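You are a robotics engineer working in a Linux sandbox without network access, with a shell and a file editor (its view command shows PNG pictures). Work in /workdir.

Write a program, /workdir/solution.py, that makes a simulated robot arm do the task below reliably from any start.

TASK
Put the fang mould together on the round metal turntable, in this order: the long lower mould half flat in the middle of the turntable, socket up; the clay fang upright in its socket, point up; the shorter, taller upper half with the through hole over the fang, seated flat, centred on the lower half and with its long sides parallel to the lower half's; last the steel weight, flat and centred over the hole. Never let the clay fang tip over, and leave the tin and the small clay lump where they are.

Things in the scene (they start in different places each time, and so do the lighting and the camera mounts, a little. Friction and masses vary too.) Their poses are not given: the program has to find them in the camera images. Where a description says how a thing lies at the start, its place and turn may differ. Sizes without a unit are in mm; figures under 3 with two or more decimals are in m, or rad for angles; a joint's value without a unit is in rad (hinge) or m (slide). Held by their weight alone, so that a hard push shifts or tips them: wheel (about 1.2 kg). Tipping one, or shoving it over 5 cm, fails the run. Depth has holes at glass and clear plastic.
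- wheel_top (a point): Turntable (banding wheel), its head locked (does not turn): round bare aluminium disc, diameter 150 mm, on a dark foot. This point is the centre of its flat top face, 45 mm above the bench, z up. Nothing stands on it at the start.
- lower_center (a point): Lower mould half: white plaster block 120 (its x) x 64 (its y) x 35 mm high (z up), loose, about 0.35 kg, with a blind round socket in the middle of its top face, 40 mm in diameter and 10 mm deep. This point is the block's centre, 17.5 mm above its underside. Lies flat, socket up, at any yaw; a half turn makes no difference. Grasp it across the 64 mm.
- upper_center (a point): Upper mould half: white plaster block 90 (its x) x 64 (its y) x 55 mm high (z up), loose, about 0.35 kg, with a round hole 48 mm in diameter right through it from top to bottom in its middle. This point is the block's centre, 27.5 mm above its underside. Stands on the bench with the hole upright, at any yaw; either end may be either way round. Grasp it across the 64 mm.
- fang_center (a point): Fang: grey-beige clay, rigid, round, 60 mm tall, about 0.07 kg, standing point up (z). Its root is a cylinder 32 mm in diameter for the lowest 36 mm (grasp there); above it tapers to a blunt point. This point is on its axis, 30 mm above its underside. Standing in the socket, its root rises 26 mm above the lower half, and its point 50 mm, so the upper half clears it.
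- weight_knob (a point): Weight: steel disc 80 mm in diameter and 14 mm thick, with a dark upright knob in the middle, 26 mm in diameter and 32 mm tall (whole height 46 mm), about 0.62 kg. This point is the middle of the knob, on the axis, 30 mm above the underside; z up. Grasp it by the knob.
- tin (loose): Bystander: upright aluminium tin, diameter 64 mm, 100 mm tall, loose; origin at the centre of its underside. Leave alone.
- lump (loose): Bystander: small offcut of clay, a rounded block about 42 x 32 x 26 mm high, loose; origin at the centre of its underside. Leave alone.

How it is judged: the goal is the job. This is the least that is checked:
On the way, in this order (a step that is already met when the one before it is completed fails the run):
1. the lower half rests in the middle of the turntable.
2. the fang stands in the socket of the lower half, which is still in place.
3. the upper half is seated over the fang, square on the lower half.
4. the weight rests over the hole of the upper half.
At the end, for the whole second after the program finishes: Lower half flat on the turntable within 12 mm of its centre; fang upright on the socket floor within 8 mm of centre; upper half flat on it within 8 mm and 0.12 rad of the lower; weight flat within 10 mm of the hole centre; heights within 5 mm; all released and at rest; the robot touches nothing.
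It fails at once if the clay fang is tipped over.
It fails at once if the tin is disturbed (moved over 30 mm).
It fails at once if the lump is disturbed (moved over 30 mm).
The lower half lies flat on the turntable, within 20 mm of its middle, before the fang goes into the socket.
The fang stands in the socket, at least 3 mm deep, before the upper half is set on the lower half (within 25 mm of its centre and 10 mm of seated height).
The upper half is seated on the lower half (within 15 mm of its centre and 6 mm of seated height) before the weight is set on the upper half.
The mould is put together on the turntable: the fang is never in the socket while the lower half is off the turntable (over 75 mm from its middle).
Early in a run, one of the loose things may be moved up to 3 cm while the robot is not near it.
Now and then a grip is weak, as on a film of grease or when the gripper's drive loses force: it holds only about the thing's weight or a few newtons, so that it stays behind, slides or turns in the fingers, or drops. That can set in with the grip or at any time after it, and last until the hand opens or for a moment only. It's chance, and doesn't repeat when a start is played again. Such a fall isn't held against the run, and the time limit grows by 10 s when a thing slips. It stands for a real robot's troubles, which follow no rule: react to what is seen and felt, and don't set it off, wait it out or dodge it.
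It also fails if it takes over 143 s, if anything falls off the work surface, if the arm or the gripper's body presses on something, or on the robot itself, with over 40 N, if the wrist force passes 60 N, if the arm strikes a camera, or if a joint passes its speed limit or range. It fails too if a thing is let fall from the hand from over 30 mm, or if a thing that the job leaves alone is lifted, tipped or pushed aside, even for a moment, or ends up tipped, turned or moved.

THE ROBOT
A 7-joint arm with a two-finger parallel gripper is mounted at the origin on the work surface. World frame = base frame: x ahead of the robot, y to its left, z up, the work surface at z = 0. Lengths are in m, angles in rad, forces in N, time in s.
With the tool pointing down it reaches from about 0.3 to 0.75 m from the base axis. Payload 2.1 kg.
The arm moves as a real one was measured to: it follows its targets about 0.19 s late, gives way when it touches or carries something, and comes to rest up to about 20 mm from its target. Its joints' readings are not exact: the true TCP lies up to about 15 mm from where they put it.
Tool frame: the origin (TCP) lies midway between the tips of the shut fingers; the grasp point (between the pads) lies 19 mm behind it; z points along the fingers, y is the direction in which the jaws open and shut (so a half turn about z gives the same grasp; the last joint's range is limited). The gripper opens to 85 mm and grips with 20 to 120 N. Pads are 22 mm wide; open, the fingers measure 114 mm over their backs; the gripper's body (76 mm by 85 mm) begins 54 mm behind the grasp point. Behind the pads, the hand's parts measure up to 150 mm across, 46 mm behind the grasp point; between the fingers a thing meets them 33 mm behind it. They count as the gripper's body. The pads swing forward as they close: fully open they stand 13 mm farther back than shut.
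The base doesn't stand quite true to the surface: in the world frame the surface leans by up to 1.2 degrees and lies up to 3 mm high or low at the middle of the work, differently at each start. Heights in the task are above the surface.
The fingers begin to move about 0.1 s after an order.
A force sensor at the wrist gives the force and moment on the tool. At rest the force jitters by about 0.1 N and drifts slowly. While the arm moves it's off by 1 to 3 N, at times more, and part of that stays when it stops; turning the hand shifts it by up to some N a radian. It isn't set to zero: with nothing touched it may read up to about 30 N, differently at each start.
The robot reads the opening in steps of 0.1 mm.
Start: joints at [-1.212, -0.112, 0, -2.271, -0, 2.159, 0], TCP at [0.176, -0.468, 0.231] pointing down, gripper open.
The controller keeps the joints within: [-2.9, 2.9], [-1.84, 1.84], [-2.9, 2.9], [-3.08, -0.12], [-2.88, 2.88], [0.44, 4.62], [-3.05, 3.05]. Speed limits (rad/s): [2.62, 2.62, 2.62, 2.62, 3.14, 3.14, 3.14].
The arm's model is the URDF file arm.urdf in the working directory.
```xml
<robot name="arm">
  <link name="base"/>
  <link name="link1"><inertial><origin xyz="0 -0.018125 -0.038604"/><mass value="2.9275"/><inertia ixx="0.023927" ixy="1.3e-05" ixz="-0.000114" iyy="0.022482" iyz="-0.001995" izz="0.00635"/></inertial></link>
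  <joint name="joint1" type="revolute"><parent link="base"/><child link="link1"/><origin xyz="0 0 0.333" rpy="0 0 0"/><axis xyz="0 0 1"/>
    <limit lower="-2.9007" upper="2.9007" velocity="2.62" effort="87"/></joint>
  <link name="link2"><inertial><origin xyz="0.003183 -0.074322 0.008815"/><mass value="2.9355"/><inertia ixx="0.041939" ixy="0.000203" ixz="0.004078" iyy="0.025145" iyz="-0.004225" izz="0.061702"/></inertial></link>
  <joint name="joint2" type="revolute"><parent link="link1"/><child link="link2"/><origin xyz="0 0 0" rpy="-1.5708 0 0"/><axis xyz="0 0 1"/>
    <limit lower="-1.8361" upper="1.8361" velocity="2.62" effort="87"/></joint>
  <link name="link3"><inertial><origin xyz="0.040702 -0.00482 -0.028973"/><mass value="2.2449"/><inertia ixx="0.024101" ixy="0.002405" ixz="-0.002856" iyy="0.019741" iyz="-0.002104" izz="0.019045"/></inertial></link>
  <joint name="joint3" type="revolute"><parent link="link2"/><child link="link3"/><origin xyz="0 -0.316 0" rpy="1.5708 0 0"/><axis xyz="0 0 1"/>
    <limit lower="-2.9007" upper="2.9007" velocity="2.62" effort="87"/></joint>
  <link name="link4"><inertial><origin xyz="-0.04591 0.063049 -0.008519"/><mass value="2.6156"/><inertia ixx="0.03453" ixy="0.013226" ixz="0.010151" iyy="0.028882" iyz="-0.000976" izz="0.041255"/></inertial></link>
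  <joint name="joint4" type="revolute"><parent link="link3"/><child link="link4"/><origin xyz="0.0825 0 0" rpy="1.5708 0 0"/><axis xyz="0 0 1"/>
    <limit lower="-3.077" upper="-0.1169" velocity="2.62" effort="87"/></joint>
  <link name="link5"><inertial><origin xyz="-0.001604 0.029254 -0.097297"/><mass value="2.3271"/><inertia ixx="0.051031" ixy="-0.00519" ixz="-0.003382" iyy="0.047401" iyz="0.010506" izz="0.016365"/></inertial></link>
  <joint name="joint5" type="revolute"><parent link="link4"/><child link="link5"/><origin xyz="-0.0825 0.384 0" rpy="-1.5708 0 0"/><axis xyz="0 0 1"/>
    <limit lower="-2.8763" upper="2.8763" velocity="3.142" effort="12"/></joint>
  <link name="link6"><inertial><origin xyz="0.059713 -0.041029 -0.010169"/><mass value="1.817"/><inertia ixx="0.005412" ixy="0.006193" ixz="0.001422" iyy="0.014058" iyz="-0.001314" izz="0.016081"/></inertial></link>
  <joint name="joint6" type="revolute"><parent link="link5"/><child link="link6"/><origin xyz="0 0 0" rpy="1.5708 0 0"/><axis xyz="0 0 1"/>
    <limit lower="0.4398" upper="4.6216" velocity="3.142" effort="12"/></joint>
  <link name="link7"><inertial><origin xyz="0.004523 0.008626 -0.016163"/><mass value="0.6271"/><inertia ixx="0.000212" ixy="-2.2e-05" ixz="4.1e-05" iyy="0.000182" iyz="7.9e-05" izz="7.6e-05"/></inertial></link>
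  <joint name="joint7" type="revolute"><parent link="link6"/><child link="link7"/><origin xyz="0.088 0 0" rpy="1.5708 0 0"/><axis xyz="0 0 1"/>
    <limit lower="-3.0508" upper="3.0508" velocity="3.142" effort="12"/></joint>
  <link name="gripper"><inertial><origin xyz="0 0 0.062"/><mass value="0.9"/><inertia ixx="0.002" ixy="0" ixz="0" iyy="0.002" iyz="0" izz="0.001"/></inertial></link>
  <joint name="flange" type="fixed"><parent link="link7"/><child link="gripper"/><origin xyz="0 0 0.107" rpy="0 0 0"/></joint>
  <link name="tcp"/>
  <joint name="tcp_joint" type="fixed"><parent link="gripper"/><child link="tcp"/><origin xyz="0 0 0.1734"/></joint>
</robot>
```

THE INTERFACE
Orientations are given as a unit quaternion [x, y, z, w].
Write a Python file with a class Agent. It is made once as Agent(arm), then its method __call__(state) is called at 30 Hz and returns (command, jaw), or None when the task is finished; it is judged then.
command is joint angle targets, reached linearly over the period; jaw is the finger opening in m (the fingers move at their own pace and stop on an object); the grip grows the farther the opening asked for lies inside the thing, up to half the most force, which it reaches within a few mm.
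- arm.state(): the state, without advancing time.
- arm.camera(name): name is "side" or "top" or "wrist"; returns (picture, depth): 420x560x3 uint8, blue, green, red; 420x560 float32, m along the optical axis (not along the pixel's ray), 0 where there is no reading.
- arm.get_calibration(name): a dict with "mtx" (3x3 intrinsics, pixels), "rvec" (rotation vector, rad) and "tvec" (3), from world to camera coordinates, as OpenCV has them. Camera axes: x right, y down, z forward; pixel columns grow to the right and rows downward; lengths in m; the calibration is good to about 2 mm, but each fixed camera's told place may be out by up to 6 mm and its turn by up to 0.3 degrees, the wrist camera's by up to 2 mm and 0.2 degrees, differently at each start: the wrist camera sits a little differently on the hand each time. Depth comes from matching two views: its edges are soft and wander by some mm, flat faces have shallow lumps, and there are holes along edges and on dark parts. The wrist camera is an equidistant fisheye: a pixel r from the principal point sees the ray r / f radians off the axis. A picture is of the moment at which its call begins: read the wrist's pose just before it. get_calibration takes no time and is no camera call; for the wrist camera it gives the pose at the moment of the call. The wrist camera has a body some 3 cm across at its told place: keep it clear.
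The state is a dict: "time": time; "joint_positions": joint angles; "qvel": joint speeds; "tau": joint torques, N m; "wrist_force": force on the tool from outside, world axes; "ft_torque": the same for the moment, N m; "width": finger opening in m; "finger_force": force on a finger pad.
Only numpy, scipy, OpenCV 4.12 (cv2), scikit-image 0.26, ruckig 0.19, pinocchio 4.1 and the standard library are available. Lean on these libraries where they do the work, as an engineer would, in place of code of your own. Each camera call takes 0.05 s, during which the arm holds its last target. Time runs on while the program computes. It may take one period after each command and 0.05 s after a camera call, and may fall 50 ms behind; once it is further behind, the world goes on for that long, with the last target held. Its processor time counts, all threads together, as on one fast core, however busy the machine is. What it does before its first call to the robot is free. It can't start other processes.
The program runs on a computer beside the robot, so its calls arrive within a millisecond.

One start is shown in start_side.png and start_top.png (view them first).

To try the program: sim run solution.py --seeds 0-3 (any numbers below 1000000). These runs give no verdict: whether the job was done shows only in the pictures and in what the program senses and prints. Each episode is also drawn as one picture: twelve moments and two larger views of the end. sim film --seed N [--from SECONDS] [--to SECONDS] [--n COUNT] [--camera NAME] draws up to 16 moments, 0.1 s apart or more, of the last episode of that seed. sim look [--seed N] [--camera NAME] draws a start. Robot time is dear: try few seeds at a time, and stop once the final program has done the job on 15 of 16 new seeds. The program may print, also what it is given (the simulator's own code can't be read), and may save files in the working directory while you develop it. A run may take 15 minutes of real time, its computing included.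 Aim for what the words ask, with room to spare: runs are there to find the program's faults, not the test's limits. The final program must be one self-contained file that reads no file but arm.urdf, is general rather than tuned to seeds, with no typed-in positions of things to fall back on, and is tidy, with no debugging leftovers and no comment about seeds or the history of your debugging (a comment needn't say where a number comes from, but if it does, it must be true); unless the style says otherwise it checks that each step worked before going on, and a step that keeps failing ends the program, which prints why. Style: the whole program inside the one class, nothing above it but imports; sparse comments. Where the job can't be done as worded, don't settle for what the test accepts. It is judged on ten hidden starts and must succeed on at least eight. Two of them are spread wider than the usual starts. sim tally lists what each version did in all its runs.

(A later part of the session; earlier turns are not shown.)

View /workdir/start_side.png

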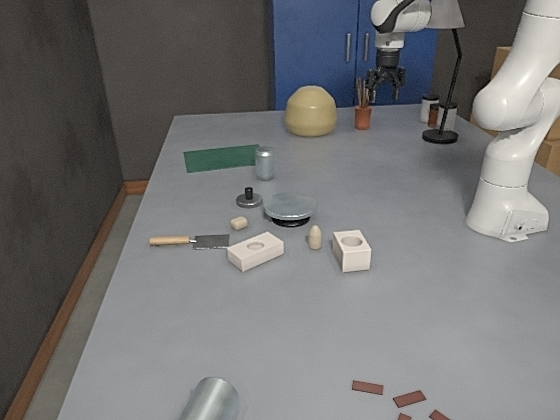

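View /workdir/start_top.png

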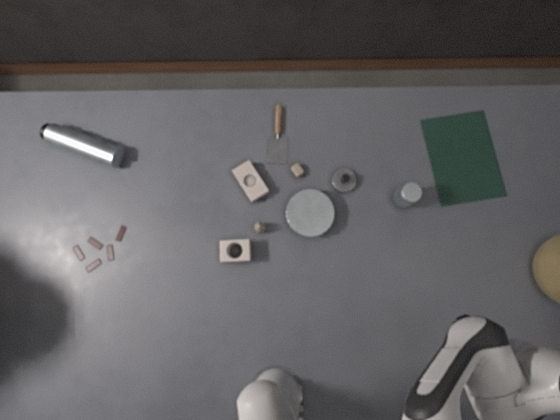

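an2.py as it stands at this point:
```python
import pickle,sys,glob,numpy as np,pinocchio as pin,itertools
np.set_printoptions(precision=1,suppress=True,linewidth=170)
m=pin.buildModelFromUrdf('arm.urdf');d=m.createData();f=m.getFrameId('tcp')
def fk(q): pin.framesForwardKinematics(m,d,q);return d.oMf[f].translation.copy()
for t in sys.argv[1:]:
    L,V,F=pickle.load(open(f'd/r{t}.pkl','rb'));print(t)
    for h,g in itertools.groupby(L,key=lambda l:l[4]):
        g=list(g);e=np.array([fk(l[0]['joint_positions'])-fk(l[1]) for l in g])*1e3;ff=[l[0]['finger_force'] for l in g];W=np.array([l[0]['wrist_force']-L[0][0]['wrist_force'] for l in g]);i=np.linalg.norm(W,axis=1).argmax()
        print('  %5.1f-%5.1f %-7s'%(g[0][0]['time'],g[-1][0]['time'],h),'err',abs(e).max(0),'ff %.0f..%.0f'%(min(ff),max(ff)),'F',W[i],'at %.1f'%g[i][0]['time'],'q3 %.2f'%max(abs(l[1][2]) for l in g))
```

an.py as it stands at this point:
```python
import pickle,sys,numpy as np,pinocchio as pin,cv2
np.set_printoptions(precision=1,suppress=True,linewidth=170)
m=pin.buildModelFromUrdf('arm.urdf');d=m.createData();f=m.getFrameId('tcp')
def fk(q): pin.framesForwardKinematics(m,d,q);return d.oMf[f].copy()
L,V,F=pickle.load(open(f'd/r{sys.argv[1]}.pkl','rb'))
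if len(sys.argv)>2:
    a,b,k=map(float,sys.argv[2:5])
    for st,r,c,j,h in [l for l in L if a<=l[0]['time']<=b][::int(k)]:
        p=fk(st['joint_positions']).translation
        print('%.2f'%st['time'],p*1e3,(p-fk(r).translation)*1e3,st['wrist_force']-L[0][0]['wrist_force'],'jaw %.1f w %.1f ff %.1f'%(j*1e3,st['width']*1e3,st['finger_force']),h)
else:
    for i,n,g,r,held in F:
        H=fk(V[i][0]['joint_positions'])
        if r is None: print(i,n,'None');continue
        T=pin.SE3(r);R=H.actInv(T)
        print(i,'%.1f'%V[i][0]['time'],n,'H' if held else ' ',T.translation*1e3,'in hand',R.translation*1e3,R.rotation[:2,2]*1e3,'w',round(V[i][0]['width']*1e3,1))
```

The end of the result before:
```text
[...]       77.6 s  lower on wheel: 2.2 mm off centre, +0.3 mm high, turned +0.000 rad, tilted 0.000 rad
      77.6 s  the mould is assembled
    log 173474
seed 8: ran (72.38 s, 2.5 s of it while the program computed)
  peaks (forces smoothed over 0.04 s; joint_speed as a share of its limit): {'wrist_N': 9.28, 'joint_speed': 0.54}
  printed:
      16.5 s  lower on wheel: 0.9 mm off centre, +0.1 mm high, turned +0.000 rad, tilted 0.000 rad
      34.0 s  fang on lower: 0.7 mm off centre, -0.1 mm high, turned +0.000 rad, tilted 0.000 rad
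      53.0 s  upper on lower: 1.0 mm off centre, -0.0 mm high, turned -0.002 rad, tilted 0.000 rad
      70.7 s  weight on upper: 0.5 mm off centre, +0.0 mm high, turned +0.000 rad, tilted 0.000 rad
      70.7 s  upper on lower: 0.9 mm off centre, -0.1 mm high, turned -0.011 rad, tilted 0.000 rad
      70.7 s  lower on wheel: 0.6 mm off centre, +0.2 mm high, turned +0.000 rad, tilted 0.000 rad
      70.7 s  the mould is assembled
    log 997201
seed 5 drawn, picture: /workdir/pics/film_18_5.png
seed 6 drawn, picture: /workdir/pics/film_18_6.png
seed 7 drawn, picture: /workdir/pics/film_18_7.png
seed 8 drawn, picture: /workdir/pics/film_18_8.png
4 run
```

```bash
cd /workdir; python an2.py 785103 173474; python an.py 785103 27.6 32.5 2; python an.py 785103 54.8 56.4 2; python an.py 785103 | sed -n 10,45p; sim tally
```

View /workdir/pics/film_18_6.png

```text
785103
    0.0-  6.8 None    err [3.  2.  2.6] ff 0..69 F [-0.3 -0.  -3.7] at 6.7 q3 0.18
    6.9- 16.9 lower   err [3.5 2.8 4.6] ff 68..69 F [-2.   0.  -6.6] at 9.7 q3 0.12
   17.0- 27.5 None    err [1.9 4.1 5.8] ff 0..69 F [-4.5 -4.2 -2.8] at 22.1 q3 0.03
   27.5- 29.9 fang    err [0.8 0.3 2.4] ff 16..60 F [-4.3 -3.3  2. ] at 29.9 q3 0.00
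   29.9- 37.2 None    err [1.3 3.6 5.6] ff 0..60 F [-5.  -5.2  1.3] at 33.2 q3 0.01
   37.2- 44.5 fang    err [1.8 2.5 3.5] ff 60..60 F [-4.8 -4.4 -1.4] at 39.7 q3 0.06
   44.5- 54.9 None    err [1.8 3.4 6.6] ff 0..70 F [-4.7 -3.7  4.1] at 44.6 q3 0.15
   54.9- 58.1 upper   err [1.3 0.8 4.4] ff 9..17 F [-1.4 -0.4 -2. ] at 55.2 q3 0.04
   58.1- 65.1 None    err [2.2 3.2 7.1] ff 0..71 F [-1.8  2.3 -0.1] at 61.5 q3 0.04
   65.1- 74.9 upper   err [2.7 1.7 4.5] ff 70..71 F [-0.8  0.6 -6. ] at 66.8 q3 0.07
   74.9- 84.3 None    err [4.8 3.3 7.6] ff 0..71 F [-4.5 -0.7  3.5] at 78.8 q3 0.04
   84.3- 90.9 weight  err [4.2 1.5 5.9] ff 59..61 F [ -3.6  -0.2 -10.5] at 86.1 q3 0.04
   90.9- 94.1 None    err [1.5 1.5 6.1] ff 0..60 F [-3.2 -0.5 -4.4] at 90.9 q3 0.02
173474
    0.0-  7.3 None    err [2.9 2.3 3. ] ff 0..69 F [ 0.5  3.4 -0.5] at 2.4 q3 0.24
    7.3- 17.0 lower   err [2.1 3.9 3.7] ff 68..69 F [ 0.2  0.1 -5.5] at 9.1 q3 0.11
   17.0- 28.2 None    err [3.1 2.8 7.3] ff 0..69 F [-2.7  0.5 -3.3] at 22.1 q3 0.04
   28.2- 35.1 fang    err [2.5 2.3 3.5] ff 59..60 F [-3.8 -0.5  5.9] at 35.0 q3 0.06
   35.1- 45.7 None    err [2.8 3.1 7.1] ff 0..71 F [-3.9 -0.9  4. ] at 35.2 q3 0.20
   45.7- 56.3 upper   err [3.4 4.  3.7] ff 70..71 F [-1.6  0.9 -6. ] at 51.5 q3 0.10
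   56.3- 66.8 None    err [3.2 6.  5.6] ff 0..71 F [-3.1  4.2  1.1] at 59.9 q3 0.24
   66.9- 75.1 weight  err [2.  4.2 4.7] ff 59..60 F [-1.3 -2.  -8.1] at 68.5 q3 0.14
   75.1- 78.0 None    err [1.7 1.2 5.2] ff 0..59 F [-0.5  0.5 -4.5] at 75.2 q3 0.06
27.62 [555.   89.2  23.7] [ 0.2 -0.1 -0. ] [-3.7 -3.1  0.5] jaw 22.0 w 30.0 ff 60.2 fang
27.69 [555.   89.2  23.7] [ 0.2 -0.1 -0.2] [-3.8 -3.4 -0.9] jaw 22.0 w 30.0 ff 60.1 fang
27.76 [555.1  89.2  24. ] [ 0.3 -0.1 -0.5] [-3.4 -3.3 -1.3] jaw 22.0 w 30.0 ff 60.1 fang
27.82 [555.4  89.3  25.2] [ 0.5  0.  -0.9] [-4.  -3.2 -1.1] jaw 22.0 w 30.0 ff 60.1 fang
27.89 [555.5  89.3  27.3] [ 0.6  0.1 -1.1] [-3.9 -3.7 -1. ] jaw 22.0 w 30.0 ff 60.1 fang
27.96 [555.3  89.3  30.1] [ 0.4 -0.  -0.8] [-3.9 -3.7 -0.9] jaw 22.0 w 30.0 ff 60.1 fang
28.02 [555.1  89.2  33.2] [ 0.3 -0.1 -0.3] [-3.1 -3.2 -1. ] jaw 22.0 w 30.0 ff 60.1 fang
28.09 [555.2  89.2  36.1] [ 0.4 -0.1  0.5] [-3.9 -2.7 -0.1] jaw 22.0 w 30.0 ff 60.1 fang
28.16 [555.4  89.2  38. ] [ 0.6 -0.   1.1] [-3.8 -3.3 -0. ] jaw 22.0 w 30.0 ff 60.1 fang
28.23 [555.5  89.2  38.7] [ 0.7 -0.   1.2] [-3.5 -3.2 -0.6] jaw 22.0 w 30.0 ff 60.1 fang
28.29 [555.5  89.2  38.7] [ 0.6 -0.   1. ] [-3.8 -3.1 -0.6] jaw 22.0 w 31.1 ff 19.2 fang
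28.36 [555.4  89.2  38.7] [ 0.6 -0.   1. ] [-3.6 -3.  -0.7] jaw 22.0 w 31.1 ff 16.8 fang
28.43 [555.4  89.2  38.6] [ 0.6 -0.1  1. ] [-3.5 -2.8 -1. ] jaw 22.0 w 31.1 ff 16.6 fang
28.49 [555.4  89.2  38.6] [ 0.6 -0.   1. ] [-3.4 -3.1 -0.9] jaw 22.0 w 31.1 ff 16.5 fang
28.56 [555.4  89.2  38.6] [ 0.6 -0.1  1. ] [-3.7 -2.9 -0.3] jaw 22.0 w 31.1 ff 16.5 fang
28.62 [555.4  89.2  38.6] [ 0.6 -0.1  1. ] [-3.8 -3.2 -0.9] jaw 22.0 w 31.1 ff 16.5 fang
28.69 [555.3  89.2  38.4] [ 0.5 -0.1  1.2] [-3.3 -2.9 -0.2] jaw 22.0 w 31.1 ff 16.5 fang
28.76 [554.8  89.1  37.3] [-0.1 -0.2  1.1] [-3.5 -3.1 -1. ] jaw 22.0 w 31.1 ff 16.5 fang
28.82 [554.2  89.   36. ] [-0.6 -0.2  0.7] [-3.6 -3.4 -0.7] jaw 22.0 w 31.1 ff 16.5 fang
28.89 [554.2  89.   34.8] [-0.7 -0.2  0.4] [-3.8 -3.2 -0.7] jaw 22.0 w 31.1 ff 16.5 fang
28.96 [554.4  89.1  33.7] [-0.5 -0.2  0.3] [-4.  -2.8 -1.4] jaw 22.0 w 31.1 ff 16.5 fang
29.02 [554.4  89.1  32.7] [-0.4 -0.2  0.3] [-3.9 -2.9 -0.8] jaw 22.0 w 31.1 ff 16.5 fang
29.09 [554.3  89.1  31.8] [-0.5 -0.2  0.3] [-3.9 -3.  -0.9] jaw 22.0 w 31.1 ff 16.5 fang
29.16 [554.3  89.1  30.9] [-0.6 -0.2  0.4] [-3.9 -3.2 -1. ] jaw 22.0 w 31.1 ff 16.5 fang
29.23 [554.3  89.1  30.1] [-0.6 -0.2  0.4] [-3.6 -3.5 -0.5] jaw 22.0 w 31.1 ff 16.5 fang
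29.29 [554.3  89.1  29.1] [-0.6 -0.2  0.5] [-3.8 -3.5 -0.4] jaw 22.0 w 31.1 ff 16.5 fang
29.36 [554.3  89.1  28.2] [-0.6 -0.2  0.4] [-3.6 -2.6 -0.7] jaw 22.0 w 31.1 ff 16.5 fang
29.43 [554.2  89.1  27.1] [-0.6 -0.2  0.3] [-3.7 -3.  -0.4] jaw 22.0 w 31.1 ff 16.5 fang
29.49 [554.1  89.1  26.1] [-0.7 -0.2  0.2] [-3.8 -3.4 -0.6] jaw 22.0 w 31.1 ff 16.5 fang
29.56 [554.1  89.1  25.1] [-0.8 -0.2  0.2] [-3.6 -2.9 -0.5] jaw 22.0 w 31.1 ff 16.5 fang
29.62 [554.1  89.1  24.1] [-0.8 -0.2  0.1] [-3.3 -3.1 -0.9] jaw 22.0 w 31.1 ff 16.5 fang
29.69 [554.2  89.1  23.2] [-0.6 -0.1  0.2] [-4.2 -3.6  1.1] jaw 22.0 w 31.1 ff 16.5 fang
29.76 [554.6  89.2  23.1] [-0.2 -0.1  1. ] [-3.3 -3.6  0.4] jaw 22.0 w 31.1 ff 16.4 fang
29.82 [554.9  89.3  23. ] [ 0.1 -0.   1.9] [-4.  -3.4  1.7] jaw 22.0 w 31.1 ff 16.5 fang
29.89 [555.   89.3  22.9] [0. 0. 0.] [-4.2 -3.   2.1] jaw 22.0 w 31.1 ff 16.6 None
29.96 [555.1  89.3  22.3] [ 0.1  0.  -0.5] [-4.  -2.8  2.3] jaw 22.0 w 31.2 ff 16.5 None
30.02 [555.1  89.3  22. ] [ 0.   0.  -0.9] [-3.6 -2.9 -0.2] jaw 32.2 w 31.2 ff 16.3 None
30.09 [555.1  89.3  22. ] [ 0.   0.  -0.9] [-3.8 -3.3 -0.8] jaw 36.2 w 31.2 ff 16.3 None
30.16 [555.4  89.4  22.6] [ 0.3  0.1 -0.3] [-3.6 -3.   0.6] jaw 40.2 w 31.9 ff 0.0 None
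30.23 [555.5  89.4  22.7] [ 0.4  0.1 -0.2] [-3.9 -3.2  0.3] jaw 44.2 w 35.9 ff 0.0 None
30.29 [555.4  89.4  22.7] [ 0.4  0.1 -0.2] [-3.9 -2.9  0.3] jaw 48.2 w 39.9 ff 0.0 None
30.36 [555.5  89.4  22.7] [ 0.4  0.1 -0.2] [-3.9 -3.2  0.6] jaw 52.0 w 44.0 ff 0.0 None
30.43 [555.4  89.4  22.7] [ 0.4  0.1 -0.2] [-4.  -3.2  0.2] jaw 52.0 w 48.0 ff 0.0 None
30.49 [555.4  89.4  22.7] [ 0.4  0.1 -0.2] [-3.9 -3.1  0.2] jaw 52.0 w 51.8 ff 0.0 None
30.56 [555.4  89.4  22.7] [ 0.4  0.1 -0.2] [-3.9 -3.4  0.2] jaw 52.0 w 52.0 ff 0.0 None
30.62 [555.4  89.4  22.7] [ 0.3  0.  -0.4] [-3.9 -3.2 -0.3] jaw 52.0 w 52.0 ff 0.0 None
30.69 [555.2  89.3  22.9] [ 0.2  0.  -1.2] [-3.9 -2.8 -0.7] jaw 52.0 w 52.0 ff 0.0 None
30.76 [555.1  89.3  24.6] [ 0.1 -0.  -2.3] [-3.8 -3.5 -1.1] jaw 52.0 w 52.0 ff 0.0 None
30.82 [555.2  89.3  28.8] [ 0.1 -0.  -3. ] [-3.7 -3.  -1.6] jaw 52.0 w 52.0 ff 0.0 None
30.89 [555.4  89.2  35.4] [ 0.3 -0.1 -2.6] [-3.9 -4.  -0.5] jaw 52.0 w 52.0 ff 0.0 None
30.96 [555.7  89.2  43.2] [ 0.6 -0.1 -1.4] [-3.7 -3.6 -0.5] jaw 52.0 w 52.0 ff 0.0 None
31.02 [555.8  89.3  51.1] [ 0.7 -0.  -0.1] [-3.4 -3.   0. ] jaw 52.0 w 52.0 ff 0.0 None
31.09 [555.7  89.4  58.4] [0.6 0.1 0.5] [-3.8 -3.3  0.2] jaw 52.0 w 52.0 ff 0.0 None
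31.16 [555.4  89.6  65.1] [0.4 0.3 0.5] [-2.8 -3.4 -0.3] jaw 52.0 w 52.0 ff 0.0 None
31.23 [555.2  89.7  71.2] [0.1 0.4 0.2] [-3.9 -3.3 -0.2] jaw 52.0 w 52.0 ff 0.0 None
31.29 [554.9  89.6  76.6] [-0.1  0.3 -0.1] [-3.6 -2.7 -0.3] jaw 52.0 w 52.0 ff 0.0 None
31.36 [554.7  89.6  80.6] [-0.3  0.3  0. ] [-4.1 -3.1  0.2] jaw 52.0 w 52.0 ff 0.0 None
31.43 [554.7  89.5  82.6] [-0.4  0.2  0.3] [-3.9 -3.   0.2] jaw 52.0 w 52.0 ff 0.0 None
31.49 [554.7  89.6  82.9] [-0.4  0.3  0.1] [-3.9 -3.  -0.8] jaw 52.0 w 52.0 ff 0.0 None
31.56 [554.6  89.5  82.9] [-0.4  0.2  0. ] [-4.  -3.1 -0.2] jaw 52.0 w 52.0 ff 0.0 None
31.62 [554.6  89.5  82.9] [-0.4  0.2  0. ] [-4.2 -3.3 -0.1] jaw 52.0 w 52.0 ff 0.0 None
31.69 [554.6  89.5  82.9] [-0.4  0.2 -0.1] [-4.  -2.9 -0.4] jaw 52.0 w 52.0 ff 0.0 None
31.76 [554.9  89.6  83.2] [-0.4 -0.  -0.6] [-4.4 -3.6 -0.9] jaw 52.0 w 52.0 ff 0.0 None
31.82 [555.4  90.3  85.2] [-0.6 -0.5 -1.9] [-4.7 -4.1 -1.5] jaw 52.0 w 52.0 ff 0.0 None
31.89 [556.7  92.5  91.2] [-0.9 -0.9 -3.3] [-4.4 -4.2 -1.4] jaw 52.0 w 52.0 ff 0.0 None
31.96 [559.1  96.5 102.4] [-0.9 -1.  -3.6] [-4.8 -3.7 -1.9] jaw 52.0 w 52.0 ff 0.0 None
32.02 [562.4 102.  117.7] [-0.4 -0.3 -1.7] [-3.7 -2.9 -0.1] jaw 52.0 w 52.0 ff 0.0 None
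32.09 [565.7 107.4 133. ] [0.4 0.9 2. ] [-2.3 -1.8  2.5] jaw 52.0 w 52.0 ff 0.0 None
32.16 [567.7 111.2 143.5] [0.9 1.9 5. ] [-2.7 -1.9  1.9] jaw 52.0 w 52.0 ff 0.0 None
32.23 [568.1 112.4 147.2] [0.6 2.  5.4] [-3.5 -2.6  2. ] jaw 52.0 w 52.0 ff 0.0 None
32.29 [567.8 112.  146.2] [0.1 1.2 3.5] [-4.2 -3.2  0.7] jaw 52.0 w 52.0 ff 0.0 None
32.36 [567.1 111.1 143.4] [-0.6  0.3  0.6] [-3.7 -3.5  0.8] jaw 85.0 w 52.0 ff 0.0 None
32.42 [566.7 110.5 141. ] [-1.  -0.3 -1.8] [-4.  -3.4 -0.2] jaw 85.0 w 52.0 ff 0.0 None
32.49 [566.6 110.4 140.2] [-1.1 -0.4 -2.6] [-3.5 -2.7 -0.3] jaw 85.0 w 55.5 ff 0.0 None
54.81 [622.4 -62.   26. ] [-0.  0.  0.] [-0.6 -0.2 -1. ] jaw 54.0 w 63.8 ff 15.9 None
54.88 [622.4 -62.   25.9] [-0.  0.  0.] [-0.2  0.1 -1.3] jaw 54.0 w 63.8 ff 13.9 None
54.94 [622.4 -62.   26. ] [-0.  0.  0.] [-0.3 -0.  -1.2] jaw 54.0 w 63.8 ff 13.7 upper
55.01 [622.4 -62.   26. ] [-0.  0.  0.] [-0.4  0.  -1.2] jaw 54.0 w 63.8 ff 13.7 upper
55.08 [622.4 -62.   26. ] [-0.  0. -0.] [ 0.  -0.1 -1.1] jaw 54.0 w 63.8 ff 13.7 upper
55.14 [622.4 -62.   26. ] [ 0.   0.  -0.2] [-0.3  0.1 -1.5] jaw 54.0 w 63.8 ff 13.7 upper
55.21 [622.7 -62.   26.6] [ 0.3 -0.  -0.3] [-1.4 -0.4 -2. ] jaw 54.0 w 63.8 ff 13.5 upper
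55.27 [623.3 -62.2  28.2] [ 0.9 -0.2 -0.2] [-0.5 -0.1 -1.8] jaw 54.0 w 63.8 ff 12.7 upper
55.34 [623.6 -62.5  30.9] [ 1.2 -0.5  0.2] [-1.1 -0.2 -1.2] jaw 54.0 w 63.8 ff 11.6 upper
55.41 [623.7 -62.7  34.2] [ 1.3 -0.7  0.9] [-1.2 -0.2 -1.1] jaw 54.0 w 63.8 ff 10.3 upper
55.48 [623.7 -62.7  37.6] [ 1.3 -0.7  1.8] [-0.8 -0.2 -1.2] jaw 54.0 w 63.8 ff 9.1 upper
55.54 [623.6 -62.6  40.4] [ 1.2 -0.6  2.5] [-0.8  0.1 -1.2] jaw 54.0 w 63.7 ff 13.2 upper
55.61 [623.5 -62.4  41.9] [ 1.1 -0.4  2.6] [-0.8 -0.7 -1.1] jaw 54.0 w 63.7 ff 13.7 upper
55.67 [623.4 -62.4  42.1] [ 1.1 -0.4  2.3] [-0.5 -0.3 -0.6] jaw 54.0 w 63.7 ff 13.8 upper
55.74 [623.4 -62.4  42.1] [ 1.1 -0.4  2.2] [-0.6 -0.5  0.3] jaw 54.0 w 63.7 ff 13.9 upper
55.81 [623.4 -62.4  42.1] [ 1.1 -0.4  2.1] [-0.6 -0.5  0.2] jaw 54.0 w 63.7 ff 13.9 upper
55.88 [623.4 -62.4  42.1] [ 1.1 -0.4  2.2] [-0.7 -0.4  0.1] jaw 54.0 w 63.7 ff 13.9 upper
55.94 [623.4 -62.4  42.1] [ 1.1 -0.4  2.1] [-0.8 -0.4 -0.3] jaw 54.0 w 63.7 ff 13.9 upper
56.12 [623.4 -62.4  42.1] [ 1.1 -0.4  2.1] [-0.9 -0.2  0.1] jaw 54.0 w 63.7 ff 13.9 upper
56.18 [623.4 -62.4  42.1] [ 1.1 -0.4  2.1] [-1.  -0.4  0.4] jaw 54.0 w 63.7 ff 13.9 upper
56.25 [623.4 -62.4  42.1] [ 1.1 -0.4  2.1] [-0.9 -0.2  0.2] jaw 54.0 w 63.7 ff 13.9 upper
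56.32 [623.4 -62.4  42.1] [ 1.1 -0.4  2.1] [-0.6 -0.3  0.2] jaw 54.0 w 63.7 ff 13.9 upper
56.38 [623.4 -62.4  42. ] [ 1.  -0.4  2.5] [-1.1 -0.1  2.1] jaw 54.0 w 63.7 ff 14.1 upper
8 15.2 wheel   [559.5 226.1   9.7] in hand [-1.  -2.5 56.9] [1.5 4.4] w 62.9
9 16.0 lower H [558.6 227.2  62.8] in hand [ 0.1 -0.1  5. ] [-0.2  0.9] w 62.9
9 16.0 wheel   [559.3 226.1   9.7] in hand [ 0.4  0.5 58.1] [ 0.  -0.5] w 62.9
10 19.6 lower   [561.5 222.8  54.2] in hand [-23.8   3.1 111. ] [ 1.3 -5.6] w 85.0
10 19.6 lower   [561.4 222.8  54.2] in hand [-23.8   3.1 111. ] [ 1.2 -5. ] w 85.0
10 19.6 wheel   [561.6 222.4   9.1] in hand [-24.3   3.3 156.1] [ 1.2 -5. ] w 85.0
12 22.8 fang   [556.5  86.2   9.2] in hand [-25.6  16.4 116.9] [  7.7 -15. ] w 85.0
12 22.8 fang   [557.2  86.2   9.1] in hand [-25.2  16.9 117. ] [ -2.  -27.4] w 85.0
13 24.2 fang   [555.9  87.9   8.9] in hand [-0.3 -2.4 72.3] [0.8 1.8] w 62.0
14 25.7 fang H [555.   89.2   8.7] in hand [ 0.8 -1.3 14.5] [-1.8  0.2] w 62.0
15 32.5 fang   [558.7  86.1   8.9] in hand [-24.7   4.  131.6] [-15. -18.] w 60.2
15 32.5 fang   [557.8  85.8   9. ] in hand [-25.4   3.4 131.6] [ 1.6 -4.1] w 60.2
16 34.0 fang   [556.2  87.8   8.7] in hand [-0.1 -3.1 72.3] [1.1 2. ] w 62.0
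17 35.5 fang H [555.4  89.2   8.7] in hand [ 0.8 -1.3 14.3] [-2.2  0. ] w 62.0
18 38.2 fang H [555.9  88.8  23.7] in hand [-0.5  0.2 15. ] [  3.3 -12. ] w 30.0
19 41.1 fang H [560.8 223.7 117.1] in hand [-0.6 -0.4 14.9] [8.8 1.7] w 30.0
19 41.1 lower   [560.5 224.6  54.6] in hand [ 0.4 -1.1 77.4] [ -1.4 -12.1] w 30.0
20 42.3 fang H [560.6 224.1  95.2] in hand [-0.7  0.1 15. ] [ 9.8 -7.6] w 30.0
20 42.3 lower   [559.8 225.2  54.6] in hand [-0.1 -1.7 55.5] [7.8 1.9] w 30.0
21 43.0 fang H [559.4 226.   96.3] in hand [-0.7 -0.1 14.9] [13.7 -1.7] w 30.0
21 43.0 lower   [560.  225.2  54.7] in hand [-1.6  0.4 56.5] [10.8 -6.7] w 30.0
22 47.4 fang   [563.4 223.7  79.6] in hand [-27.7   1.4 135.9] [-5.2 -3.3] w 84.9
22 47.4 fang   [563.1 222.9  79.6] in hand [-28.6   1.4 135.9] [17.8 -0.9] w 84.9
22 47.4 lower   [562.6 222.8  54.9] in hand [-29.2   0.6 160.6] [17.8 -0.9] w 84.9
24 50.5 upper   [622.4 -66.5   7.7] in hand [-10.9  -4.  117.4] [-24.7  -0.4] w 85.0
24 50.5 upper   [622.6 -66.3   7.6] in hand [-10.9  -4.2 117.4] [-25.2   2.7] w 85.0
25 51.8 upper   [622.8 -64.1   8. ] in hand [-3.  -0.6 66.8] [2.3 0.9] w 85.0
26 53.2 upper H [622.5 -62.3   7.9] in hand [-1.7 -0.9 17.7] [-0.3  1. ] w 85.0
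27 upper None
27 55.9 upper H [623.1 -62.6   8. ] in hand [-0.7  0.2 34.1] [ 3.  -4.6] w 63.7
28 60.8 upper   [622.6 -66.    7.4] in hand [-23.5   1.3 103.5] [ 1.  -4.9] w 85.0
28 60.8 upper   [622.7 -65.9   7.4] in hand [-23.6   1.2 103.5] [ 0.2 -3.2] w 85.0
29 62.1 upper   [622.8 -64.2   7.9] in hand [-2.7 -0.4 67.3] [ 1.8 -0.7] w 85.0
30 63.5 upper H [622.4 -62.3   7.9] in hand [-1.6 -0.7 17.5] [-0.4  1.1] w 85.0
31 66.1 upper H [622.9 -62.3  23. ] in hand [-0.2 -0.  17.9] [ 2.3 -0.9] w 63.2
32 70.5 upper H [562.9 223.7 167.9] in hand [-0.2  0.  17.9] [ 2.3 -0.8] w 63.2
version 1, cap.py: 8 runs, on seeds 0-7; peak wrist force 0 N, highest fall 0 mm, largest shift of a thing to be left alone 0 mm
version 2, e1.py: 1 runs, on seeds 0; peak wrist force 1 N, highest fall 0 mm, largest shift of a thing to be left alone 0 mm
version 3, dev.py: 1 runs, on seeds 0; peak wrist force 15 N, highest fall 0 mm, largest shift of a thing to be left alone 0 mm
version 4, dev.py: 4 runs, on seeds 1-4; peak wrist force 13 N, highest fall 0 mm, largest shift of a thing to be left alone 0 mm
version 5, dev.py: 4 runs, on seeds 5-8; peak wrist force 10 N, highest fall 0 mm, largest shift of a thing to be left alone 0 mm
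The program as it stands hasn't run.
```

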